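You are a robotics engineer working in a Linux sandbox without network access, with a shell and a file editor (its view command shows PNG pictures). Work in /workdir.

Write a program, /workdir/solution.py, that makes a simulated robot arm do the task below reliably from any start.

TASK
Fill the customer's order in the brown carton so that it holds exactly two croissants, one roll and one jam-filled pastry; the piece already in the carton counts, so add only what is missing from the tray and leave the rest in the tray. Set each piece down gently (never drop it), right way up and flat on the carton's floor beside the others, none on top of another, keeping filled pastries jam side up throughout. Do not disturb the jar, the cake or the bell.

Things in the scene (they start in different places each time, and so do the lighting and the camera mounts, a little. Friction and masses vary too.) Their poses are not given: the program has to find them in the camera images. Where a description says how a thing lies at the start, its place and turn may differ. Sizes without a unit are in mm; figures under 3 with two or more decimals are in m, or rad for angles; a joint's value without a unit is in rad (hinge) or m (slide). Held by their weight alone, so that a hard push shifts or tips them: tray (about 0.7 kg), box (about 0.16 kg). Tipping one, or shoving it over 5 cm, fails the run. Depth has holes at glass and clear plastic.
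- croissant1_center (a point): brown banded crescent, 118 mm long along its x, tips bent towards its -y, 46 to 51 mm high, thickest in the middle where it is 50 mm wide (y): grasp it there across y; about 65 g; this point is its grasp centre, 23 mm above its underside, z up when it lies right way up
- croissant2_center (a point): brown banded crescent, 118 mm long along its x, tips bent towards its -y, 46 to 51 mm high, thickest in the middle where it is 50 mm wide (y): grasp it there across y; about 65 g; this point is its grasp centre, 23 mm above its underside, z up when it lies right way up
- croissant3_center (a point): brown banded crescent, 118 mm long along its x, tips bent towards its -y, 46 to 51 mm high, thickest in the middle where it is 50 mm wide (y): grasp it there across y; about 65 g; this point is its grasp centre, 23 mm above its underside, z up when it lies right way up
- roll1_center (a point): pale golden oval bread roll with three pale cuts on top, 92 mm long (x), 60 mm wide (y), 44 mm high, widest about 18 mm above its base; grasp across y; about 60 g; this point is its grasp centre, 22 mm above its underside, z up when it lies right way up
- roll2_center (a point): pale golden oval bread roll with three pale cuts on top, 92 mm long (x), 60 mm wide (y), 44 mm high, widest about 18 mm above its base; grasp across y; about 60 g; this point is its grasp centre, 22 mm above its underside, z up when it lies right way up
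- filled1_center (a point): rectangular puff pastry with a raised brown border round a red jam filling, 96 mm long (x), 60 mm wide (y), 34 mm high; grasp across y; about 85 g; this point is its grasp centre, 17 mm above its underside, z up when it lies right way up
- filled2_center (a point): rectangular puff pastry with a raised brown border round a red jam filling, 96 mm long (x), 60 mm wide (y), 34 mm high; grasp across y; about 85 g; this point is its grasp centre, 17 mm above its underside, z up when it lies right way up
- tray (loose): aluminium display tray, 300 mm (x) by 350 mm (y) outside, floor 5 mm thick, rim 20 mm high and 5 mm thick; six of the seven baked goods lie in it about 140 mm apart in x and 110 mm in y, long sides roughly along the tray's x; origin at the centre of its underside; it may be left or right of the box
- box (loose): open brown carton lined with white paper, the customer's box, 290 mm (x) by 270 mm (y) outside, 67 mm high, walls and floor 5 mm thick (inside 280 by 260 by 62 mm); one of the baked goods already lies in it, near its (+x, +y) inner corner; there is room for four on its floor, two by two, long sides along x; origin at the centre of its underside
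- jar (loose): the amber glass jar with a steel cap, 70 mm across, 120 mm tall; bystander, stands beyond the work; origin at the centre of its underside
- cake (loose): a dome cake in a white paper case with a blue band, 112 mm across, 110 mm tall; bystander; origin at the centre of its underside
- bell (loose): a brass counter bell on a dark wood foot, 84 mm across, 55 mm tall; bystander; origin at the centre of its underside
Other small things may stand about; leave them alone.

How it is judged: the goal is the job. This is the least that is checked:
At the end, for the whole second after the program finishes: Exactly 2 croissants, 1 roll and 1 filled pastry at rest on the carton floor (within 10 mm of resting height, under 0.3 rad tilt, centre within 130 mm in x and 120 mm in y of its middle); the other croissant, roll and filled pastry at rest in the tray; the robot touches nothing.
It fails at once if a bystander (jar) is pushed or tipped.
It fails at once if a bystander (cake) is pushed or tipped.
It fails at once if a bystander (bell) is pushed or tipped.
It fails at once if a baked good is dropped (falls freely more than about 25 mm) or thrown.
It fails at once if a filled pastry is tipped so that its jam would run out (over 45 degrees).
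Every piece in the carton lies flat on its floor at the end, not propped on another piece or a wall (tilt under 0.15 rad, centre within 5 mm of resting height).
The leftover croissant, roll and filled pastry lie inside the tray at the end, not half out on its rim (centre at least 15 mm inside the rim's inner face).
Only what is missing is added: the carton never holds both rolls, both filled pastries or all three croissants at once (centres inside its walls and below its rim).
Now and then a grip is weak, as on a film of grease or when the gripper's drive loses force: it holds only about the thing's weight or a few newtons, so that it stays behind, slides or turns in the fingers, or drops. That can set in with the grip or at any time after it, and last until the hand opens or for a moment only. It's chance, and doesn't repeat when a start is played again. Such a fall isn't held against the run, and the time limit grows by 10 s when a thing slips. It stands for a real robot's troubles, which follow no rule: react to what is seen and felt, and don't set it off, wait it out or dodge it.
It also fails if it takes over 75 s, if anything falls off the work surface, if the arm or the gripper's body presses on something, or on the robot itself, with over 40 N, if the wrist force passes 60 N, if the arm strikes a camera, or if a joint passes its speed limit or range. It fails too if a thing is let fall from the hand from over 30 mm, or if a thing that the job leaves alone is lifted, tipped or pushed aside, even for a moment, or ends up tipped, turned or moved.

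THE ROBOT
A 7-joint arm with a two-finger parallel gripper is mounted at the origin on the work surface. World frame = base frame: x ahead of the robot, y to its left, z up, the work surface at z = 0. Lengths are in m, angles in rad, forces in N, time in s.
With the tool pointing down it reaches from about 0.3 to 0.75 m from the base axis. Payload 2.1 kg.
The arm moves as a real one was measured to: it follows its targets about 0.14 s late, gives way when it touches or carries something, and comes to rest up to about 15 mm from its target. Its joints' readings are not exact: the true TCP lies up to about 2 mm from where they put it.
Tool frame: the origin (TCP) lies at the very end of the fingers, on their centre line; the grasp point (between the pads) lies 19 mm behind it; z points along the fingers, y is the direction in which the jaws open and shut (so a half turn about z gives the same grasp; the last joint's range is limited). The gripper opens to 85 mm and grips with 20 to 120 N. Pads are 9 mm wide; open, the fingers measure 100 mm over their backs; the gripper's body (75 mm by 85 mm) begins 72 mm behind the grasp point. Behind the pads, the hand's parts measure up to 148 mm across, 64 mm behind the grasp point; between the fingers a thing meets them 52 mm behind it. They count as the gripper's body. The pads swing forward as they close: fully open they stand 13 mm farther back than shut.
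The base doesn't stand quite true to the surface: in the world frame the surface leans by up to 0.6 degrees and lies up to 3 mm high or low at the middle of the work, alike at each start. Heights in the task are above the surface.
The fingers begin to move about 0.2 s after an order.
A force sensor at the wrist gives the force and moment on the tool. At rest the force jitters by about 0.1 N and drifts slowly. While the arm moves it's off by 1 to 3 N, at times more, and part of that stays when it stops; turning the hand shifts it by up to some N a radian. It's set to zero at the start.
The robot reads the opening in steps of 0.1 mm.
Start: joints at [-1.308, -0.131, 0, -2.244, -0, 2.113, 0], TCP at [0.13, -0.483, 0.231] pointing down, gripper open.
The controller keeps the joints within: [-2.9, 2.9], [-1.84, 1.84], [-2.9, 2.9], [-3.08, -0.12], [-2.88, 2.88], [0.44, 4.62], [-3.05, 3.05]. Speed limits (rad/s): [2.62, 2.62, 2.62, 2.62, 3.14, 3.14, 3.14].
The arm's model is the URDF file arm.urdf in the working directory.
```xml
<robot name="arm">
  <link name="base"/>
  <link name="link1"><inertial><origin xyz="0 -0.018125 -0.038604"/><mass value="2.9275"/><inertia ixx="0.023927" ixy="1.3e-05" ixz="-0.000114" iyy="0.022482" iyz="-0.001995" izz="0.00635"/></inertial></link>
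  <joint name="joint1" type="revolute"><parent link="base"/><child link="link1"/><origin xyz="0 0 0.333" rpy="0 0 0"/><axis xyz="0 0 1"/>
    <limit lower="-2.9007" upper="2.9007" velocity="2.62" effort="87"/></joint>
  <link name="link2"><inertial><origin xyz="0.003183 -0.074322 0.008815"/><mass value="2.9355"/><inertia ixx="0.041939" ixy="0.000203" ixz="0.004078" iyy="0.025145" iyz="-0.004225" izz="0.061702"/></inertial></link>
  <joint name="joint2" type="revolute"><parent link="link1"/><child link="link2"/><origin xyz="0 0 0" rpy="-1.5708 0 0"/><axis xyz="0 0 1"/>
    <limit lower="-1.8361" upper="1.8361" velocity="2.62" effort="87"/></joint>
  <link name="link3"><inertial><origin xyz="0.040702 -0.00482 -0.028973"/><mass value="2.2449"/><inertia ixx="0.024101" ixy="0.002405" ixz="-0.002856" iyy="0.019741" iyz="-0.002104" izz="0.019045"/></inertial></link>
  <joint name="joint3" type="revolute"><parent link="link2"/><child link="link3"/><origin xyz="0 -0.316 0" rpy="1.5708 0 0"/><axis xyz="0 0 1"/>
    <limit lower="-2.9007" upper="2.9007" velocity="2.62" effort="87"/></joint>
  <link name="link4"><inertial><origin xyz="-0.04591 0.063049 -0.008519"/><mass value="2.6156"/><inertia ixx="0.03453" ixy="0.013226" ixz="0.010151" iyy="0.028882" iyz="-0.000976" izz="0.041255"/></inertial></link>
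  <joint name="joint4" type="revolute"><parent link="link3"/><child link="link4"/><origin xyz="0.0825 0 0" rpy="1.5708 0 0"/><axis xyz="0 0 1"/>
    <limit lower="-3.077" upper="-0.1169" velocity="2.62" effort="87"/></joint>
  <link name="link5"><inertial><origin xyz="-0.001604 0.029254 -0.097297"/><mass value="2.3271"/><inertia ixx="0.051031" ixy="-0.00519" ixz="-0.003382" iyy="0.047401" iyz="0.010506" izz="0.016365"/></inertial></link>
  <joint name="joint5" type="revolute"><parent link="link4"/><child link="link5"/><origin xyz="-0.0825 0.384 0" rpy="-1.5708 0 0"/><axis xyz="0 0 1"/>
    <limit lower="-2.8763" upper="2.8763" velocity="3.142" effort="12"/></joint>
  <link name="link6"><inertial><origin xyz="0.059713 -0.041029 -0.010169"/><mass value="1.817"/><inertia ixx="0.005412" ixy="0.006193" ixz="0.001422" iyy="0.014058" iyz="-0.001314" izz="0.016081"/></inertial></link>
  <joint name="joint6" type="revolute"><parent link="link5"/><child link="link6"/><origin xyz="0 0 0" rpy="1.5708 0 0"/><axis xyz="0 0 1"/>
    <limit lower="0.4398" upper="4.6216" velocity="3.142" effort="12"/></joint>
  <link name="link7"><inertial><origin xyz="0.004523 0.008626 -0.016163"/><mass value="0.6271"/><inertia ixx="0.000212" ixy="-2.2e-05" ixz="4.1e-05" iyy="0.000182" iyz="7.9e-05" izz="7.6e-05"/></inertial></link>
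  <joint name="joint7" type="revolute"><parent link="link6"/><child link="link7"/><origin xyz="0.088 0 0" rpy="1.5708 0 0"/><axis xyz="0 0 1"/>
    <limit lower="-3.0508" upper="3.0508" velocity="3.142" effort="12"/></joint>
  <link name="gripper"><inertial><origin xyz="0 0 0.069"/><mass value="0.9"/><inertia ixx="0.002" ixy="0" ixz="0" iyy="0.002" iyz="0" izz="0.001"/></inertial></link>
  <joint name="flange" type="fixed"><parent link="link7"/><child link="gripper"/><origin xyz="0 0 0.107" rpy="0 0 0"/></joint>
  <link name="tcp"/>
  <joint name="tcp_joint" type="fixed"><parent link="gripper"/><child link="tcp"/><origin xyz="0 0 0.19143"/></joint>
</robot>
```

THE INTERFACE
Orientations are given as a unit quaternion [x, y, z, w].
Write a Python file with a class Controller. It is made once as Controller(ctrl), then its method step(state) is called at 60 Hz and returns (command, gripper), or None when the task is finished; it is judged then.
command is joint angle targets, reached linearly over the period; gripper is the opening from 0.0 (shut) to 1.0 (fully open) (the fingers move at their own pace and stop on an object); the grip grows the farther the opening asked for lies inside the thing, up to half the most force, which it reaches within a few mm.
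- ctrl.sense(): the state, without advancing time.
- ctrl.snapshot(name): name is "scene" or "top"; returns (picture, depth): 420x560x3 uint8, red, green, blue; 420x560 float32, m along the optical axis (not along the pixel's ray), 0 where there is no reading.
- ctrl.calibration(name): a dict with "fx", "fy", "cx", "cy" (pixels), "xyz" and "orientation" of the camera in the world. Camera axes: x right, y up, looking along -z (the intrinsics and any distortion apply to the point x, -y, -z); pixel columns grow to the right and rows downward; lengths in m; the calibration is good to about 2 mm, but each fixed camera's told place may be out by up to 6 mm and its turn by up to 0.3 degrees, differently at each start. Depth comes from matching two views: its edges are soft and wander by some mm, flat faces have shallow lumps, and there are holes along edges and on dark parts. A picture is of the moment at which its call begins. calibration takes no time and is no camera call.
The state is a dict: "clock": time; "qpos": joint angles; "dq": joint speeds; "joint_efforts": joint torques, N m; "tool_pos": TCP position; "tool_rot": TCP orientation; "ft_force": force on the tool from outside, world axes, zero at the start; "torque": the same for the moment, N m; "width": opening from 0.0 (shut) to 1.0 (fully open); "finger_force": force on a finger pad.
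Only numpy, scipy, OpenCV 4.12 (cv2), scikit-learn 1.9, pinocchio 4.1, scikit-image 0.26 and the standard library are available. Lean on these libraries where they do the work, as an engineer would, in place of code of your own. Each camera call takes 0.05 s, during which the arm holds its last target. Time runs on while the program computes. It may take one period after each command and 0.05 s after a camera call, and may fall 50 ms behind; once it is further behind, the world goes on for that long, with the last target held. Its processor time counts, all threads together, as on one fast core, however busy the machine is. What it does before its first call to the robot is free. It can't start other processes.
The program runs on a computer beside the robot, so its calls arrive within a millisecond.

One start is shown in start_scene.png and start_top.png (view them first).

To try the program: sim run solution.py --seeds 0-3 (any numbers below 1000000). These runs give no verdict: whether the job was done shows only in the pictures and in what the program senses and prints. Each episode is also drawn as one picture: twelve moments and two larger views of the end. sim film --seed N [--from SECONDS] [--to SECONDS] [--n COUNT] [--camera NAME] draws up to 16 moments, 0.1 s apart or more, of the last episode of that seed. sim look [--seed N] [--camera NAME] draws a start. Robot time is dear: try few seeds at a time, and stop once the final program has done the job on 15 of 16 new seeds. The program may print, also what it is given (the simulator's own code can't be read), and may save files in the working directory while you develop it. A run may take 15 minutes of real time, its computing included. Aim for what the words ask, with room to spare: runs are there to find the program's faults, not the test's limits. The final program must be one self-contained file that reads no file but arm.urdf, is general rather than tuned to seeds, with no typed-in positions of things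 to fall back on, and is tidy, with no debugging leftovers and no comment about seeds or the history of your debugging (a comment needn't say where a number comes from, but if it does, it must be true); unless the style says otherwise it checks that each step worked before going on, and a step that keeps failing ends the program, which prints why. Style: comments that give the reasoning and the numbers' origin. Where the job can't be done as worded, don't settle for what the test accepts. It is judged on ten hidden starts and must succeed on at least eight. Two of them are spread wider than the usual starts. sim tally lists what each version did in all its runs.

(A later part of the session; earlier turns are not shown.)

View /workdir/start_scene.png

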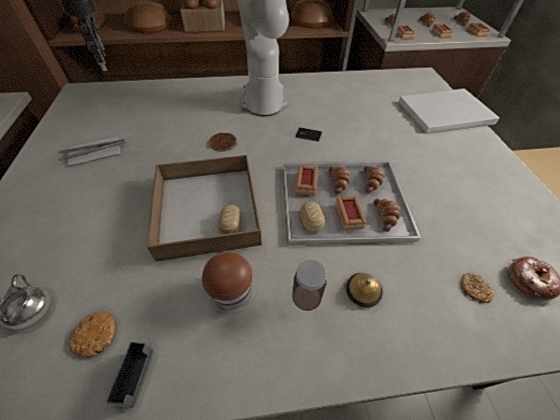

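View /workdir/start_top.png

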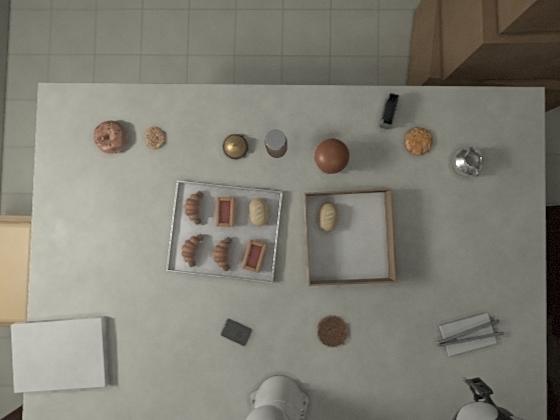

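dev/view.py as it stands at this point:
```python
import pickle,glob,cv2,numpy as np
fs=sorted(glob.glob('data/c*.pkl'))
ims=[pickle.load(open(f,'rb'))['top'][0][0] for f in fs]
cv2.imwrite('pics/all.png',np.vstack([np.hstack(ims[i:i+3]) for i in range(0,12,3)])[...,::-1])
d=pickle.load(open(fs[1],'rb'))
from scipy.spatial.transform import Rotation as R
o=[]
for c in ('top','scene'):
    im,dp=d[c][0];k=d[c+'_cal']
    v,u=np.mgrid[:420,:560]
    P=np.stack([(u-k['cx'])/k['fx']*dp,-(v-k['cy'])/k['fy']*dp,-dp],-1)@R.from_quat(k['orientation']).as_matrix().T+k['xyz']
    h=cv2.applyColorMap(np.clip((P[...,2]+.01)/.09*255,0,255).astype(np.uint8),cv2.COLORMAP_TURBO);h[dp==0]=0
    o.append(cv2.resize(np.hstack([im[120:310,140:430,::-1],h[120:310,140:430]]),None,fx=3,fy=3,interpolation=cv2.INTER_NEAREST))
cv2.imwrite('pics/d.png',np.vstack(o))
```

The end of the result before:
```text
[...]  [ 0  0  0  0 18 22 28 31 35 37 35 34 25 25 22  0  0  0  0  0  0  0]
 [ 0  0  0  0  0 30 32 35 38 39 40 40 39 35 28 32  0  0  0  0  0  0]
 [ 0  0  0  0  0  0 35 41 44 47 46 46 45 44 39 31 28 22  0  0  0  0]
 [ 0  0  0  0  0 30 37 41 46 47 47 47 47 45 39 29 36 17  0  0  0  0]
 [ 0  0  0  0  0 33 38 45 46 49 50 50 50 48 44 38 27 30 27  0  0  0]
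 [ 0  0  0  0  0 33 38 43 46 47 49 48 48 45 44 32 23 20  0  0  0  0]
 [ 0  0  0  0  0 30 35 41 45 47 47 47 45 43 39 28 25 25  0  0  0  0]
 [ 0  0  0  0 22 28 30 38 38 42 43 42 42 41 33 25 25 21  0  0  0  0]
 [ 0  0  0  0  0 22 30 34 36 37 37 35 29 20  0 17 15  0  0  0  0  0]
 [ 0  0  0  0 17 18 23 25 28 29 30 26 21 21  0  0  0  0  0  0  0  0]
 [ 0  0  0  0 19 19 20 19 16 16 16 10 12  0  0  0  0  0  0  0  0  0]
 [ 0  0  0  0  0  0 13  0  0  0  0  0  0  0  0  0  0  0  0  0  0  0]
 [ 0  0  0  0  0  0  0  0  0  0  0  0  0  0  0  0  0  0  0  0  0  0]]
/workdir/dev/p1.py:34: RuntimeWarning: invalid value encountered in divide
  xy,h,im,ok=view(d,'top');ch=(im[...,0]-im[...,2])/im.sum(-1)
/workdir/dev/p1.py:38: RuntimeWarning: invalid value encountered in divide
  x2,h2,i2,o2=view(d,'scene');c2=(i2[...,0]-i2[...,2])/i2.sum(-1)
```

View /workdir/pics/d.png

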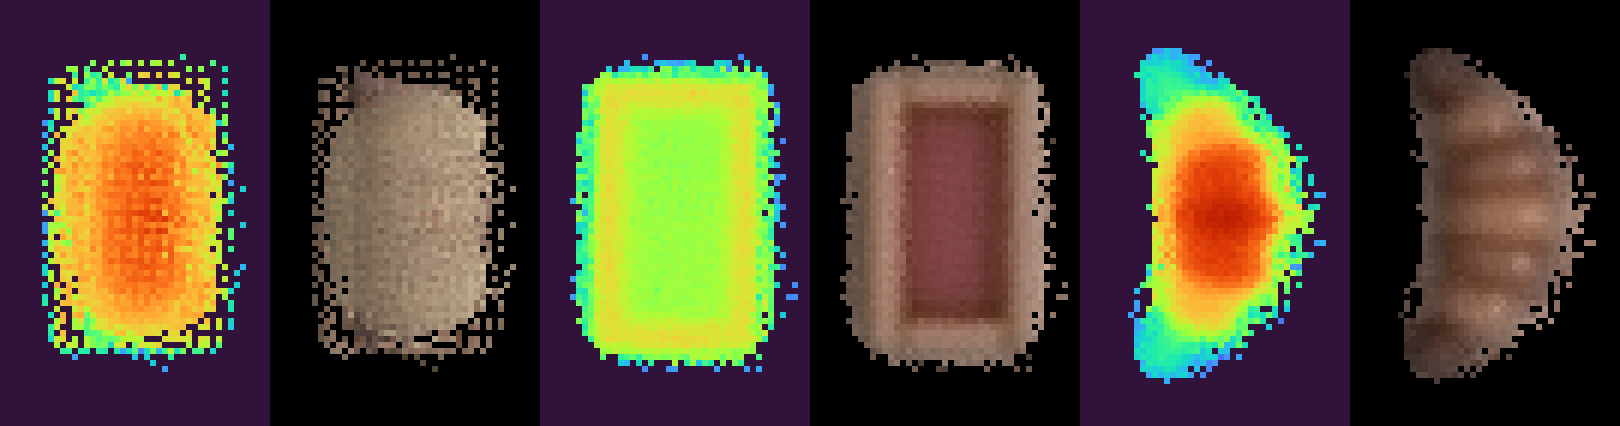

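```bash
cd /workdir; cat > solution.py <<'E'
"""Fill the carton with two croissants, one roll and one jam-filled pastry.

The program repeats one cycle: look from above with the arm drawn back, decide on the one
move that is needed next, and make it by feel.  Every move is checked by the next look, so a
piece that slipped is simply found again, wherever it has come to lie.

Lengths are in m, angles in rad, forces in N.  "Height" is always above the work surface.
"""
from collections import Counter, deque
from dataclasses import dataclass

import cv2
import numpy as np
import pinocchio as pin
from scipy import ndimage
from scipy.optimize import least_squares, linear_sum_assignment
from scipy.spatial.transform import Rotation
from skimage.segmentation import watershed

# ---- The things, from the task's description ------------------------------------------------
ORDER = Counter(croissant=2, roll=1, filled=1)
STOCK = Counter(croissant=3, roll=2, filled=2)
SIZE = {"croissant": (0.118, 0.050, 0.049),      # length, width at the grasp, height
        "roll": (0.092, 0.060, 0.044),
        "filled": (0.096, 0.060, 0.034)}
FLOOR = WALL = 0.005                             # thickness, alike for tray and carton
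BOX_SIZE, BOX_HEIGHT = np.array([0.290, 0.270]), 0.067
TRAY_SIZE, TRAY_HEIGHT = np.array([0.300, 0.350]), 0.020

# ---- The robot, from the task's description -------------------------------------------------
DT = 1 / 60
LAG = 0.14                                       # the arm follows its targets this late
STROKE = 0.085                                   # full opening of the jaws
FINGER = 0.0075                                  # (100 mm over the backs - 85 mm) / 2
TIME_LIMIT = 75.0
# The part of the surface that is searched: the arm's reach and a container's half size more.
AREA_LOW, AREA_HIGH = np.array([0.15, -0.65]), np.array([0.92, 0.65])


class Failure(Exception):
    """A step that cannot be made to work; the message says why."""


def rot2(angle):
    c, s = np.cos(angle), np.sin(angle)
    return np.array([[c, -s], [s, c]])


def half_turn(angle):
    """The same axis direction, within +-90 degrees."""
    return (angle + np.pi / 2) % np.pi - np.pi / 2


# =============================================================================================
# Seeing
# =============================================================================================
class View:
    """What one camera sees, per pixel: place on the surface, height above it, and colour."""

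    def __init__(self, ctrl, name, plane=None, shift=(0.0, 0.0)):
        # One frame's depth jitters by 2.4 mm (measured, top camera); four frames halve that.
        pictures, depths = zip(*(ctrl.snapshot(name) for _ in range(4)))
        readings = np.count_nonzero(depths, axis=0)
        depth = np.sum(depths, axis=0) / np.maximum(readings, 1)
        cal = ctrl.calibration(name)
        row, col = np.indices(depth.shape)
        rays = np.stack([(col - cal["cx"]) / cal["fx"], (cal["cy"] - row) / cal["fy"],
                         -np.ones(depth.shape)], axis=-1)
        turn = Rotation.from_quat(cal["orientation"]).as_matrix()
        points = (rays * depth[..., None]) @ turn.T + cal["xyz"]
        xy, z = points[..., :2], points[..., 2]
        self.valid = (readings > 0) & np.all((xy > AREA_LOW) & (xy < AREA_HIGH), axis=-1)
        self.plane = self._fit_plane(points[self.valid][::7]) if plane is None else plane
        self.height = np.where(self.valid, z - xy @ self.plane[:2] - self.plane[2], 0.0)
        self.xy = xy + shift
        # The surface is near grey, so dividing by its colour takes out the lighting's tint.
        picture = np.mean(pictures, axis=0, dtype=np.float32) + 1.0
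        bare = self.valid & (np.abs(self.height) < 0.003)
        self.colour = picture / np.median(picture[bare][::7], axis=0)

    @staticmethod
    def _fit_plane(points):
        """(a, b, c) of the surface z = a x + b y + c; a narrowing band sheds all that lies on it."""
        design = np.column_stack([points[:, :2], np.ones(len(points))])
        plane = np.zeros(3)
        for band in (0.020, 0.010, 0.005, 0.003, 0.003, 0.003):
            near = np.abs(points[:, 2] - design @ plane) < band
            plane = np.linalg.lstsq(design[near], points[near, 2], rcond=None)[0]
        return plane

    def between(self, low, high):
        return self.valid & (self.height > low) & (self.height < high)


class Container:
    """The tray or the carton: a rectangle of known size, located by the top of its rim."""
    CELL = 0.008

    def __init__(self, name, size, rim_height):
        self.name, self.size, self.rim_height = name, size, rim_height
        self.pose = None                         # x, y, yaw
        # Search patterns: reward the outline and punish the strips beside it, so that a solid
        # thing of the rim's height does not match.
        grid = np.stack(np.mgrid[-32:33, -32:33], axis=-1) * self.CELL
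        self.patterns = []
        for yaw in np.radians(np.arange(-88, 92, 4)):
            off = np.abs(self.outside(grid, (0.0, 0.0, yaw)))
            pattern = (off < 0.008) - 0.5 * ((off > 0.016) & (off < 0.032))
            self.patterns.append((yaw, pattern.astype(np.float32)))

    def local(self, xy, pose=None):
        pose = self.pose if pose is None else pose
        return (xy - pose[:2]) @ rot2(pose[2])

    def world(self, local):
        return rot2(self.pose[2]) @ local + self.pose[:2]

    def outside(self, xy, pose=None):
        """Distance outwards from the rim's centre line; negative inside."""
        beyond = np.abs(self.local(xy, pose)) - (self.size - WALL) / 2
        return np.maximum(beyond[..., 0], beyond[..., 1])

    def rim_points(self, view):
        # Soft depth edges make a thin rim read up to about a third lower than it is.
        low = max(0.6 * self.rim_height, self.rim_height - 0.012)
        return view.xy[view.between(low, self.rim_height + 0.006)]

    def search(self, points):
        """A rough pose, with nothing known beforehand."""
        grid = np.zeros(((AREA_HIGH - AREA_LOW) / self.CELL).astype(int) + 2, np.float32)
        grid[tuple(np.round((points - AREA_LOW) / self.CELL).astype(int).T)] = 1.0
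        found = []
        for yaw, pattern in self.patterns:
            score = cv2.filter2D(grid, -1, pattern, borderType=cv2.BORDER_CONSTANT)
            cell = np.unravel_index(score.argmax(), score.shape)
            found.append((score[cell], *(AREA_LOW + self.CELL * np.array(cell)), yaw))
        return np.array(max(found)[1:])

    def fit(self, points, pose):
        """The exact pose, from a rough one."""
        for band in (0.025, 0.012):
            near = points[np.abs(self.outside(points, pose)) < band]
            if len(near) < 100:                  # a whole rim gives several hundred pixels
                raise Failure(f"the {self.name}'s rim is not to be seen")
            pose = least_squares(lambda p: self.outside(near, p), pose,
                                 loss="cauchy", f_scale=0.004, xtol=1e-4).x
        return pose


@dataclass(eq=False)
class Piece:
    pixels: np.ndarray          # its mask in the top view
    heights: np.ndarray         # of those pixels, when it was measured
    centre: np.ndarray          # x, y of the grasp centre
    yaw: float                  # of the long axis
    pitch: float                # how that axis rises towards +yaw
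    bank: float                 # how the top rises across that axis
    top: float                  # height of the top in the middle
    width: float                # seen across the middle
    ends: float                 # how far the two ends lie below the top
    dome: float                 # how far the flanks lie below the top
    paleness: float             # green / red
    jam: float                  # share of the pixels that are jam red
    kind: str = ""
    place: str = ""             # "carton", "tray" or "astray"

    @classmethod
    def measure(cls, view, pixels):
        xy, height, colour = view.xy[pixels], view.height[pixels], view.colour[pixels]
        # Flanks that face the camera crowd many pixels onto one line.  Counting each cell of
        # the footprint once keeps them from pulling the centre towards the camera.
        _, cell, crowd = np.unique(np.round(xy / 0.006), axis=0, return_inverse=True,
                                   return_counts=True)
        weight = 1.0 / np.maximum(crowd[cell.ravel()], 3)
        centre = np.average(xy, axis=0, weights=weight)
        axis = np.linalg.eigh(np.cov(xy.T, aweights=weight))[1][:, 1]
        yaw = half_turn(np.arctan2(axis[1], axis[0]))
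        along, across = ((xy - centre) @ rot2(yaw)).T
        # A crescent's middle lies beside its centroid, so the middle slice is centred by itself.
        middle = np.abs(along) <= max(0.012, np.sort(np.abs(along))[20])
        left, right = np.percentile(across[middle], [3, 97])
        across = across - (left + right) / 2
        centre = centre + rot2(yaw) @ [0.0, (left + right) / 2]
        # A paraboloid through the core of the top gives its height, slopes and rounding.
        core = (np.abs(along) < 0.034) & (np.abs(across) < 0.018)
        a, b = along[core], across[core]
        fit = np.linalg.lstsq(np.column_stack([np.ones(len(a)), a, b, a * a, b * b]),
                              height[core], rcond=None)[0]
        tips = np.abs(along) >= np.percentile(np.abs(along), 88)
        red, green, blue = colour.T
        return cls(pixels, height, centre, yaw, np.arctan(fit[1]), np.arctan(fit[2]), fit[0],
                   right - left, fit[0] - np.percentile(height[tips], 75), -fit[4] * 0.018 ** 2,
                   np.median(green / red), np.mean((green < 0.62 * red) & (blue > 0.88 * green)))

    def mismatch(self, kind):
        """How unlike a kind it looks.  The typical values were measured in top views."""
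        typical = {"croissant": (0.71, 0.0, 0.028), "roll": (0.87, 0.0, 0.012),
                   "filled": (0.70, 0.3, -0.004)}[kind]
        seen = np.array([self.paleness, self.jam, self.ends])
        return np.sum(np.abs(seen - typical) / (0.04, 0.1, 0.012))

    @property
    def underside(self):
        """Height of its underside in the middle."""
        jam_depth = 0.007 if self.kind == "filled" else 0.0     # jam below border, measured
        return self.top + jam_depth - SIZE[self.kind][2]

    @property
    def upright(self):
        if self.kind == "filled":
            return self.jam > 0.08
        if self.kind == "croissant":
            return self.ends > 0.015
        return self.dome > 0.002

    @property
    def flat(self):
        return (self.underside < FLOOR + 0.006 and abs(self.pitch) < 0.14
                and (self.kind != "filled" or abs(self.bank) < 0.14))


class Scene:
    """The containers and the pieces, kept up to date from look to look."""

    def __init__(self, ctrl):
        self.ctrl = ctrl
        self.box = Container("carton", BOX_SIZE, BOX_HEIGHT)
        self.tray = Container("tray", TRAY_SIZE, TRAY_HEIGHT)
        self.pieces = []

    def survey(self):
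        """The first look: find the containers and settle where the top camera really is."""
        top, side = View(self.ctrl, "top"), View(self.ctrl, "scene")
        offsets = []
        for container in (self.box, self.tray):
            points = container.rim_points(top)
            if container is self.tray:           # the carton's soft flanks would mimic a low rim
                points = points[self.box.outside(points) > 0.012]
            container.pose = container.fit(points, container.search(points))
            offsets.append(container.fit(container.rim_points(side), container.pose)[:2]
                           - container.pose[:2])
        # The two cameras err independently and about equally, so the best guess lies midway.
        self.shift = np.mean(offsets, axis=0) / 2
        self.surface = (top.plane + side.plane) / 2
        top.xy += self.shift
        self.first = top
        self._update(top)
        if len(self.pieces) != STOCK.total():
            raise Failure(f"{len(self.pieces)} baked goods are seen, not {STOCK.total()}")

    def look(self):
        self._update(View(self.ctrl, "top", self.first.plane, self.shift))

    def world_z(self, xy, height):
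        return height + self.surface[:2] @ xy + self.surface[2]

    def inside(self, place):
        return [p for p in self.pieces if p.place == place]

    def _update(self, view):
        self.view = view
        for container in (self.box, self.tray):
            container.pose = container.fit(container.rim_points(view), container.pose)
        free = self._piece_pixels()
        # Pieces that have not moved keep their pixels, which sets apart one that has come to
        # lie against or on them.
        kept = []
        for piece in self.pieces:
            change = (view.height[piece.pixels] - piece.heights)[view.valid[piece.pixels]]
            if np.sum(np.abs(change) < 0.008) > 80 and np.mean(change < -0.008) < 0.06:
                kept.append(piece)
                before = np.zeros_like(view.height)
                before[piece.pixels] = piece.heights
                before = cv2.dilate(before, np.ones((3, 3)))
                free &= ~((before > 0) & (view.height < before + 0.008))
        kinds = list((STOCK - Counter(p.kind for p in kept)).elements())
        found = [Piece.measure(view, blob) for blob in self._blobs(free, len(kinds))]
        if found:
            cost = [[piece.mismatch(kind) for kind in kinds] for piece in found]
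            for i, j in zip(*linear_sum_assignment(cost)):
                found[i].kind = kinds[j]
                kept.append(found[i])
        self.pieces = kept
        for piece in kept:
            # 20 mm from the rim's centre line leaves the 15 mm from its face that is asked for.
            piece.place = ("carton" if self.box.outside(piece.centre) < 0 else
                           "tray" if self.tray.outside(piece.centre) < -0.020 else "astray")

    def _piece_pixels(self):
        """All that stands out in the containers, or is new outside them, less the rims."""
        view = self.view
        to_box, to_tray = self.box.outside(view.xy), self.tray.outside(view.xy)
        new = self.first.valid & (view.height > self.first.height + 0.010)
        mask = view.between(FLOOR + 0.009, 0.14) & ((to_box < 0) | (to_tray < 0) | new)
        mask &= (np.abs(to_box) > 0.010) | (view.height > BOX_HEIGHT + 0.008)
        mask &= (np.abs(to_tray) > 0.008) | (view.height > TRAY_HEIGHT + 0.006)
        return mask

    def _blobs(self, mask, count):
        """At most `count` masks, one a piece.  A piece covers some 350 to 650 pixels."""
        view = self.view
        mask = ndimage.binary_opening(mask | (~view.valid & ndimage.binary_closing(mask)))
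        # Near neighbours blur together low down but not at 26 mm, which every piece exceeds.
        cores, _ = ndimage.label(ndimage.binary_opening(mask & (view.height > 0.026)))
        cores[np.bincount(cores.ravel())[cores] < 40] = 0
        labels = watershed(-view.height, cores, mask=mask)
        blobs = [(labels == i) & view.valid for i in np.flatnonzero(np.bincount(labels.ravel()))[1:]]
        blobs = sorted((b for b in blobs if b.sum() > 120), key=np.sum, reverse=True)
        return blobs[:count]


# =============================================================================================
# Planning
# =============================================================================================
@dataclass
class Grasp:
    piece: Piece
    height: float               # of the TCP
    opening: float
    clearance: float


def hand_outline(above_tcp, opening):
    """Half the hand's size (along the piece, across it) at a height above the TCP.

    By the description it widens from the fingers' backs at the grasp point (19 mm up) to
    148 mm at 83 mm up, and the body begins 91 mm up.  The links' 40 mm depth is a guess."""
    along = np.interp(above_tcp, [0.030, 0.045, 0.080, 0.091], [0.005, 0.020, 0.020, 0.043])
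    across = np.interp(above_tcp, [0.019, 0.083], [opening / 2 + FINGER, 0.074])
    return along, across


def plan_grasp(scene, piece):
    """The grasp across the piece's middle that best keeps the hand clear of all else in view."""
    view = scene.view
    others = view.between(FLOOR + 0.008, 0.2) & ~ndimage.binary_dilation(piece.pixels, iterations=2)
    local = np.abs((view.xy[others] - piece.centre) @ rot2(piece.yaw))
    near = np.all(local < 0.12, axis=1)
    local, heights = local[near], view.height[others][near]
    resting = FLOOR if piece.place != "astray" else 0.0
    underside = resting if piece.flat else max(piece.underside, resting)
    options = []
    # Best is the full opening, with the TCP 5 mm over the underside: the pads then span the
    # piece's widest part.  Less opening or more height is for getting past a rim.
    for lift, narrow in ((0, 0), (0, 0.006), (0.005, 0), (0.005, 0.006), (0.005, 0.012)):
        height, opening = underside + 0.005 + lift, STROKE - narrow
        above = heights - height
        along, across = hand_outline(above, opening)
        gaps = np.maximum(local[:, 0] - along, local[:, 1] - across)[above > 0.005]
        clearance = np.sort(np.append(gaps, [0.1] * 4))[3]      # a few stray pixels don't count
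        options.append((min(clearance, 0.006) - 0.5 * (lift + narrow),
                        Grasp(piece, height, opening, clearance)))
    return max(options, key=lambda option: option[0])[1]


def plan_layout(scene, container, kinds, present):
    """Places (x, y, yaw) in a container for the kinds, beside the pieces present.

    Makes the tightest gap as wide as it can be, for the pieces and for the opened fingers.
    Returns the places and that gap."""
    cell = 0.002
    inner = container.size / 2 - WALL
    shape = np.round(2 * inner / cell).astype(int) + 1
    vacant = np.ones(shape, bool)
    for piece in present:
        cells = np.round((container.local(scene.view.xy[piece.pixels & scene.view.valid])
                          + inner) / cell).astype(int)
        vacant[tuple(np.clip(cells, 0, shape - 1).T)] = False
    room = np.full(shape, 1.0)
    if present:
        vacant = ndimage.binary_erosion(vacant, border_value=1)
        room = cell * (ndimage.distance_transform_edt(vacant) + 1
                       - ndimage.distance_transform_edt(~vacant))
    offset = np.abs(np.stack(np.indices(shape), axis=-1) * cell - inner)

    # Half sizes, lengthwise and turned by 90 degrees.  A croissant's tips make it as broad as
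    # the others.  The hand counts as wide as it is at the height of what it has to pass.
    def both(along, across):
        return np.array([[along, across], [across, along]])

    bodies = [both(SIZE[kind][0] / 2, 0.031) for kind in kinds]
    tcp = FLOOR + 0.005
    hand = both(*hand_outline(0.045 - tcp, 0.075))
    hand_at_rim = both(*hand_outline(container.rim_height - tcp, 0.075))

    def gap_map(body, turned):
        to_rim = np.min(inner - offset - np.maximum(body[turned], hand_at_rim[turned]), axis=-1)
        to_pieces = [ndimage.minimum_filter(room, 2 * np.round(half[turned] / cell).astype(int) + 1,
                                            mode="nearest") for half in (body, hand)]
        return np.minimum(to_rim, np.minimum(*to_pieces))

    maps = [np.stack([gap_map(body, 0), gap_map(body, 1)]) for body in bodies]

    def gaps(cells, turned):
        found = [maps[i][turned[:, i], cells[:, i, 0], cells[:, i, 1]] for i in range(len(kinds))]
        for i in range(len(kinds)):
            for j in range(i):
                apart = np.abs(cells[:, i] - cells[:, j]) * cell
                body_i, body_j = bodies[i][turned[:, i]], bodies[j][turned[:, j]]
                spans = (body_i + body_j, body_i + hand[turned[:, j]], hand[turned[:, i]] + body_j)
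                found.append(np.min([np.max(apart - span, axis=1) for span in spans], axis=0))
        return np.array(found)

    def cost(cells, turned):
        # A soft minimum of the gaps.  Long sides belong along x, so turning one costs 6 mm.
        soft = 0.003 * np.log(np.sum(np.exp(-gaps(cells, turned) / 0.003), axis=0))
        return soft + 0.006 * turned.sum(axis=1)

    # Many random layouts, each improved by ever smaller random steps.
    random = np.random.default_rng(0)
    cells = random.integers(shape // 6, shape - shape // 6, (300, len(kinds), 2))
    turned = (random.random((300, len(kinds))) < 0.25).astype(int)
    costs = cost(cells, turned)
    for step in np.geomspace(15, 1, 120):
        steps = random.normal(0, step, cells.shape) * (random.random((*turned.shape, 1)) < 0.6)
        trial = np.clip(cells + np.round(steps).astype(int), 0, shape - 1)
        trial_costs = cost(trial, turned)
        better = trial_costs < costs
        cells[better], costs[better] = trial[better], trial_costs[better]
    best = costs.argmin()
    places = [np.append(container.world(c * cell - inner), container.pose[2] + t * np.pi / 2)
              for c, t in zip(cells[best], turned[best])]
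    return places, gaps(cells, turned)[:, best].min()


# =============================================================================================
# Moving.  Methods that take time are generators that yield one command a period.
# =============================================================================================
class Arm:
    """Moves the TCP through poses (x, y, z, yaw, pitch), the tool pointing down at pitch 0."""

    def __init__(self):
        self.model = pin.buildModelFromUrdf("arm.urdf")
        self.data = self.model.createData()
        self.tcp = self.model.getFrameId("tcp")
        self.state = None
        self.forces = deque(maxlen=4)

    def sense(self, state):
        if self.state is None:
            self.q = np.array(state["qpos"])
            self.trim = np.zeros(7)
            self.recent = deque([self.q], maxlen=round(LAG / DT) + 1)
            x_axis = Rotation.from_quat(state["tool_rot"]).as_matrix()[:, 0]
            self.pose = np.array([*state["tool_pos"], np.arctan2(x_axis[1], x_axis[0]), 0.0])
            self.jaws = STROKE
        self.state = state
        self.forces.append(state["ft_force"])

    @property
    def position(self):
        return np.array(self.state["tool_pos"])

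    @property
    def force(self):
        return np.mean(self.forces, axis=0)

    @property
    def width(self):
        return self.state["width"] * STROKE

    def _solve(self, pose):
        """Joint angles for a pose near the last one; the spare joint keeps the elbow upright."""
        turn = Rotation.from_euler("ZYX", [pose[3], -pose[4], np.pi]).as_matrix()
        q = self.q
        for _ in range(2):
            jacobian = pin.computeFrameJacobian(self.model, self.data, q, self.tcp,
                                                pin.LOCAL_WORLD_ALIGNED)
            now = pin.updateFramePlacement(self.model, self.data, self.tcp)
            error = np.append(pose[:3] - now.translation, pin.log3(turn @ now.rotation.T))
            posture = np.zeros(7)
            posture[2] = -0.1 * q[2]
            q = q + posture + jacobian.T @ np.linalg.solve(
                jacobian @ jacobian.T + 1e-4 * np.eye(6), error - jacobian @ posture)
        limit = 0.75 * self.model.velocityLimit * DT
        return np.clip(self.q + np.clip(q - self.q, -limit, limit),
                       self.model.lowerPositionLimit + 0.05, self.model.upperPositionLimit - 0.05)

    def command(self, pose, gain=3.0):
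        """One period's command.

        Left alone the arm stops up to 15 mm short, so each joint's error against the target of
        one lag ago is integrated.  A gain of 3 /s is well below the 11 /s at which a loop with
        this lag would ring on."""
        self.pose = np.array(pose)
        self.q = self._solve(self.pose)
        self.recent.append(self.q)
        error = self.recent[0] - self.state["qpos"]
        self.trim = np.clip(self.trim + gain * DT * np.clip(error, -0.01, 0.01), -0.05, 0.05)
        return self.q + self.trim, self.jaws / STROKE

    def hold(self, seconds, until=None, gain=3.0):
        """Stay put; returns True as soon as `until` does."""
        for _ in range(round(seconds / DT)):
            if until and until():
                return True
            yield self.command(self.pose, gain)
        return False

    def move(self, *waypoints, speed=0.45, overlap=0.0, until=None):
        """Minimum-jerk legs through the waypoints; returns True if `until` cut them short.

        Each leg begins `overlap` seconds before the last one ends, which rounds the corner."""
        start, legs, end = self.pose, [], overlap
        for a, b in zip((start, *waypoints), waypoints):
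            leg = np.asarray(b) - a
            distance = np.linalg.norm(leg[:3])
            # A minimum-jerk leg peaks at 1.875 times its mean speed and at an acceleration of
            # 5.77 distance / time^2, which is held to 1.8 m/s^2; the hand turns at 1.6 rad/s.
            time = max(1.875 * distance / speed, np.sqrt(5.77 * distance / 1.8),
                       1.875 * np.abs(leg[3:]).max() / 1.6, overlap, 0.1)
            legs.append((end - overlap, time, leg))
            end += time - overlap
        for t in np.arange(DT, end + DT, DT):
            if until and until():
                return True
            pose = start.copy()
            for begin, time, leg in legs:
                s = min(max((t - begin) / time, 0.0), 1.0)
                pose += leg * s ** 3 * (10 - 15 * s + 6 * s * s)
            yield self.command(pose)
        return False

    def settle(self, tolerance=0.0015, until=None):
        def there():
            return np.linalg.norm(self.position - self.pose[:3]) < tolerance or (until and until())
        yield from self.hold(LAG, until)
        yield from self.hold(0.8, there)

    def at_z(self, z):
        return np.array([*self.pose[:2], z, *self.pose[3:]])

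    def stop_here(self):
        """Give up the part of the way down that the lagging arm has not made yet."""
        yield from self.move(self.at_z(self.position[2]))

    def open(self, opening):
        self.jaws = min(opening, STROKE)
        opened = yield from self.hold(1.5, lambda: self.width > self.jaws - 0.002, gain=0.0)
        if not opened:
            raise Failure("the jaws do not open")

    def close(self, opening):
        """Close towards `opening` and wait until the fingers have come to a stand."""
        self.jaws = opening
        yield from self.hold(0.3, gain=0.0)      # the fingers begin to move after 0.2 s
        for _ in range(15):
            before = self.width
            yield from self.hold(0.1, gain=0.0)
            if abs(self.width - before) < 0.0003:
                break


class Controller:
    def __init__(self, ctrl):
        self.arm = Arm()
        self.scene = Scene(ctrl)
        self.tries = Counter()
        self.script = self.run()

    def step(self, state):
        self.arm.sense(state)
        return next(self.script, None)

    def report(self, message):
        print(f"{self.arm.state['clock']:5.1f} s: {message}")

    def run(self):
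        try:
            self.scene.survey()
            while job := self.next_job():
                yield from self.transfer(*job)
                yield from self.withdraw()
                self.scene.look()
            self.report("the order is complete")
        except Failure as failure:
            self.report(f"giving up: {failure}")

    def next_job(self):
        scene = self.scene
        packed = scene.inside("carton")
        missing = list((ORDER - Counter(p.kind for p in packed)).elements())
        if not missing:
            return None
        places, gap = plan_layout(scene, scene.box, missing, packed)
        kind, place = max(zip(missing, places),
                          key=lambda pair: np.linalg.norm(pair[1][:2] - scene.tray.pose[:2]))
        grasps = [plan_grasp(scene, p) for p in scene.inside("tray") if p.kind == kind]
        grasp = max(grasps, key=lambda g: min(g.clearance, 0.010)
                    - 0.01 * np.linalg.norm(g.piece.centre - place[:2]))
        self.tries[kind] += 1
        if self.tries[kind] > 4:
            raise Failure("x")
        self.report(f"{kind} {grasp.clearance:.3f} {grasp.opening} {gap:.3f} {place}")
        return grasp, place

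    def transfer(self, grasp, place):
        arm, scene, piece = self.arm, self.scene, grasp.piece
        z = scene.world_z(piece.centre, grasp.height)
        over = np.array([*piece.centre, z + 0.055, piece.yaw, 0.0])
        arm.jaws = grasp.opening
        high = over.copy(); high[2] = 0.15
        yield from arm.move(high, over, overlap=0.45, speed=0.7)
        yield from arm.settle()
        self.report("hover")
        rest = arm.force
        hit = yield from arm.move(arm.at_z(z), speed=0.12, until=lambda: arm.force[2] - rest[2] > 6)
        yield from arm.settle()
        self.report(f"down {hit}")
        yield from arm.close(SIZE[piece.kind][1] - 0.012)
        self.report("closed")
        held = arm.width
        grip_height = arm.position[2] - scene.world_z(piece.centre, FLOOR)
        carry = scene.world_z(place[:2], BOX_HEIGHT + 0.020 + grip_height)
        yaw = piece.yaw + half_turn(place[2] - piece.yaw)
        yield from arm.move(arm.at_z(carry), [*place[:2], carry, yaw, 0], overlap=0.2)
        floor = scene.world_z(place[:2], FLOOR + grip_height)
        yield from arm.settle(0.003)
        self.report("over")
        yield from arm.move(arm.at_z(floor + 0.010), speed=0.15)
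        yield from arm.settle()
        rest = arm.force
        self.report("creep")
        hit = yield from arm.move(arm.at_z(floor - 0.010), speed=0.03, until=lambda: arm.force[2] - rest[2] > 3)
        self.report(f"touch {hit} {arm.position[2]-floor:.4f}")
        yield from arm.stop_here()
        yield from arm.open(held + 0.015)
        self.report("open")

    def withdraw(self):
        arm = self.arm
        park = [0.24, np.copysign(0.24, arm.pose[1]), 0.22, 0.0, 0.0]
        yield from arm.move(arm.at_z(0.14), park, overlap=0.25, speed=0.7)
        yield from arm.hold(LAG)
E
cat > dev/wrap.py <<'E'

import pickle as _pk
_Base=Controller
class _Ctrl:
    def __init__(s,c): s.c=c; s.shots=[]; s.cal={}
    def sense(s): return s.c.sense()
    def snapshot(s,n):
        r=s.c.snapshot(n); s.shots.append((n,r)); return r
    def calibration(s,n):
        s.cal[n]=s.c.calibration(n); return s.cal[n]
def _desc(p): return "   %-9s %-6s xy %4.0f %4.0f yaw %5.2f pitch %5.2f bank %5.2f under %4.1f w %2.0f ends %3.0f dome %4.1f pale %.2f jam %.2f %s %s"%(p.kind,p.place,*(p.centre*1e3),p.yaw,p.pitch,p.bank,p.underside*1e3,p.width*1e3,p.ends*1e3,p.dome*1e3,p.paleness,p.jam,'up' if p.upright else 'OVER','flat' if p.flat else 'PROPPED')
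class Controller(_Base):
    def __init__(s,ctrl):
        s._c=_Ctrl(ctrl); super().__init__(s._c); s._log=[]; s._seen=set(); s._keep=[]; s._n=0
    def step(s,st):
        r=super().step(st)
        if s._n!=len(s._c.shots):
            s._n=len(s._c.shots)
            for p in s.scene.pieces:
                if id(p) not in s._seen:
                    if s._log: print(_desc(p))
                    s._seen.add(id(p)); s._keep.append(p)
        s._log.append(np.r_[st['clock'],st['tool_pos'],s.arm.pose,st['ft_force'],st['width']*85,st['finger_force'],s.arm.jaws*1e3,st['qpos'],s.arm.q,s.arm.trim,st['torque']])
        if r is None:
            k='data/r%d.pkl'%int(s._c.cal['top']['xyz'][0]*1e6); print(k)
            _pk.dump(dict(log=np.array(s._log),shots=s._c.shots,cal=s._c.cal),open(k,'wb'))
        return r
E
cat > dev/off.py <<'E'
import sys,glob,pickle,time,itertools
exec(open('solution.py').read()+open('dev/wrap.py').read())
np.set_printoptions(precision=3,suppress=True,linewidth=170)
class Fake:
    def __init__(s,d): s.d=d; s.it={c:itertools.cycle(d[c]) for c in ('top','scene')}
    def snapshot(s,n): return next(s.it[n])
    def calibration(s,n): return s.d[n+'_cal']
F={k:[] for k in SIZE};ims=[]
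for f in sorted(glob.glob('data/c*.pkl')):
    sc=Scene(Fake(pickle.load(open(f,'rb'))));t=time.process_time();sc.survey();t1=time.process_time();sc.look();t2=time.process_time()
    pk=sc.inside('carton');ms=list((ORDER-Counter(p.kind for p in pk)).elements())
    pl,gap=plan_layout(sc,sc.box,ms,pk);t3=time.process_time()
    g=[plan_grasp(sc,p) for p in sc.inside('tray')]
    print(f,'t %.2f %.2f %.2f %.2f'%(t1-t,t2-t1,t3-t2,time.process_time()-t3),'gap %.3f'%gap,[(round(x.clearance*1e3),round(x.opening*1e3),round(x.height*1e3)) for x in g])
    for p in sc.pieces: F[p.kind].append([p.pitch,p.bank,p.underside,p.width,p.ends,p.dome,p.paleness,p.jam,p.pixels.sum(),p.upright,p.flat])
    im=np.zeros((400,800,3),np.uint8);v=sc.view;px=lambda xy:np.round(np.stack([(.48-xy[...,1])*830,(.77-xy[...,0])*830],-1)).astype(int)
    o=np.argsort(v.height[v.valid]);q=px(v.xy[v.valid][o]);c=(v.colour[v.valid][o][:,::-1]*150).clip(0,255)
    for dx in range(-1,3):
      for dy in range(-1,3):
        im[(q[:,1]+dy).clip(0,399),(q[:,0]+dx).clip(0,799)]=c
    def rect(c,a,l,w,col): cv2.polylines(im,[px(np.array([[1,1],[1,-1],[-1,-1],[-1,1]])*[l/2,w/2]@rot2(a).T+c).astype(np.int32)],True,col)
    col=dict(croissant=(255,0,0),roll=(0,255,0),filled=(0,0,255))
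    for p in sc.pieces: rect(p.centre,p.yaw,*SIZE[p.kind][:2],col[p.kind])
    for k,p in zip(ms,pl): rect(p[:2],p[2],*SIZE[k][:2],col[k])
    for c in (sc.box,sc.tray): rect(c.pose[:2],c.pose[2],*c.size,(0,255,255))
    ims.append(im)
print('pitch bank under width ends dome pale jam px')
for k in F: a=np.array(F[k],float);print(k,len(a));print(np.array([a.min(0),a.mean(0),a.max(0)]))
cv2.imwrite('pics/d.png',np.vstack([np.hstack(ims[i:i+2]) for i in (0,2,4,8,10)]))
E
OMP_NUM_THREADS=1 python dev/off.py
```

View /workdir/pics/d.png

```text
data/c0_506903.pkl t 1.68 0.16 0.14 0.04 gap 0.017 [(19, 85, 10), (12, 85, 10), (13, 85, 10), (11, 85, 10), (22, 85, 10), (29, 85, 10)]
data/c10_543606.pkl t 1.20 0.11 0.08 0.03 gap 0.017 [(28, 85, 10), (11, 85, 10), (18, 85, 10), (23, 85, 10), (16, 85, 10), (18, 85, 10)]
data/c11_513760.pkl t 1.01 0.11 0.08 0.03 gap 0.017 [(21, 85, 10), (31, 85, 10), (10, 85, 10), (30, 85, 10), (11, 85, 10), (14, 85, 10)]
data/c1_524618.pkl t 1.04 0.09 0.08 0.03 gap 0.017 [(14, 85, 10), (14, 85, 10), (15, 85, 10), (10, 85, 10), (22, 85, 10), (24, 85, 10)]
data/c2_507926.pkl t 0.99 0.10 0.08 0.03 gap 0.017 [(16, 85, 10), (31, 85, 10), (19, 85, 10), (11, 85, 10), (10, 85, 10), (15, 85, 10)]
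data/c3_516945.pkl t 1.35 0.19 0.11 0.04 gap 0.017 [(25, 85, 10), (20, 85, 10), (11, 85, 10), (20, 85, 10), (14, 85, 10), (11, 85, 10)]
data/c4_518279.pkl t 1.03 0.12 0.08 0.03 gap 0.017 [(12, 85, 10), (24, 85, 10), (25, 85, 10), (18, 85, 10), (14, 85, 10), (16, 85, 10)]
data/c5_531299.pkl t 0.99 0.11 0.14 0.03 gap 0.017 [(25, 85, 10), (25, 85, 10), (14, 85, 10), (28, 85, 10), (30, 85, 10), (9, 85, 10)]
data/c6_503859.pkl t 1.17 0.13 0.09 0.04 gap 0.012 [(25, 85, 10), (11, 85, 10), (13, 85, 10), (5, 85, 10), (14, 85, 10), (24, 85, 10)]
data/c7_517222.pkl t 0.99 0.13 0.16 0.06 gap 0.017 [(25, 85, 10), (15, 85, 10), (18, 85, 10), (16, 85, 10), (8, 85, 10), (16, 85, 10)]
data/c8_538896.pkl t 0.97 0.12 0.10 0.04 gap 0.017 [(11, 85, 10), (7, 85, 10), (11, 85, 10), (32, 85, 10), (22, 85, 10), (16, 85, 10)]
data/c9_544087.pkl t 1.16 0.17 0.12 0.04 gap 0.000 [(12, 85, 10), (28, 85, 10), (21, 85, 10), (7, 85, 10), (10, 85, 10), (30, 85, 10)]
pitch bank under width ends dome pale jam px
croissant 36
[[ -0.057  -0.42    0.005   0.044   0.028   0.009   0.708   0.    386.      1.      1.   ]
 [  0.01   -0.134   0.006   0.049   0.03    0.011   0.737   0.    425.611   1.      1.   ]
 [  0.085   0.126   0.008   0.054   0.033   0.013   0.795   0.    465.      1.      1.   ]]
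roll 24
[[ -0.03   -0.188   0.005   0.055   0.012   0.004   0.891   0.    451.      1.      1.   ]
 [  0.003  -0.003   0.006   0.058   0.014   0.005   0.901   0.    480.792   1.      1.   ]
 [  0.03    0.081   0.007   0.063   0.017   0.006   0.922   0.    507.      1.      1.   ]]
filled 24
[[ -0.017  -0.08    0.003   0.056  -0.004  -0.005   0.697   0.009 554.      0.      1.   ]
 [  0.005   0.015   0.004   0.061  -0.002  -0.003   0.742   0.215 621.625   0.958   1.   ]
 [  0.032   0.081   0.006   0.066  -0.     -0.001   0.777   0.262 675.      1.      1.   ]]
```

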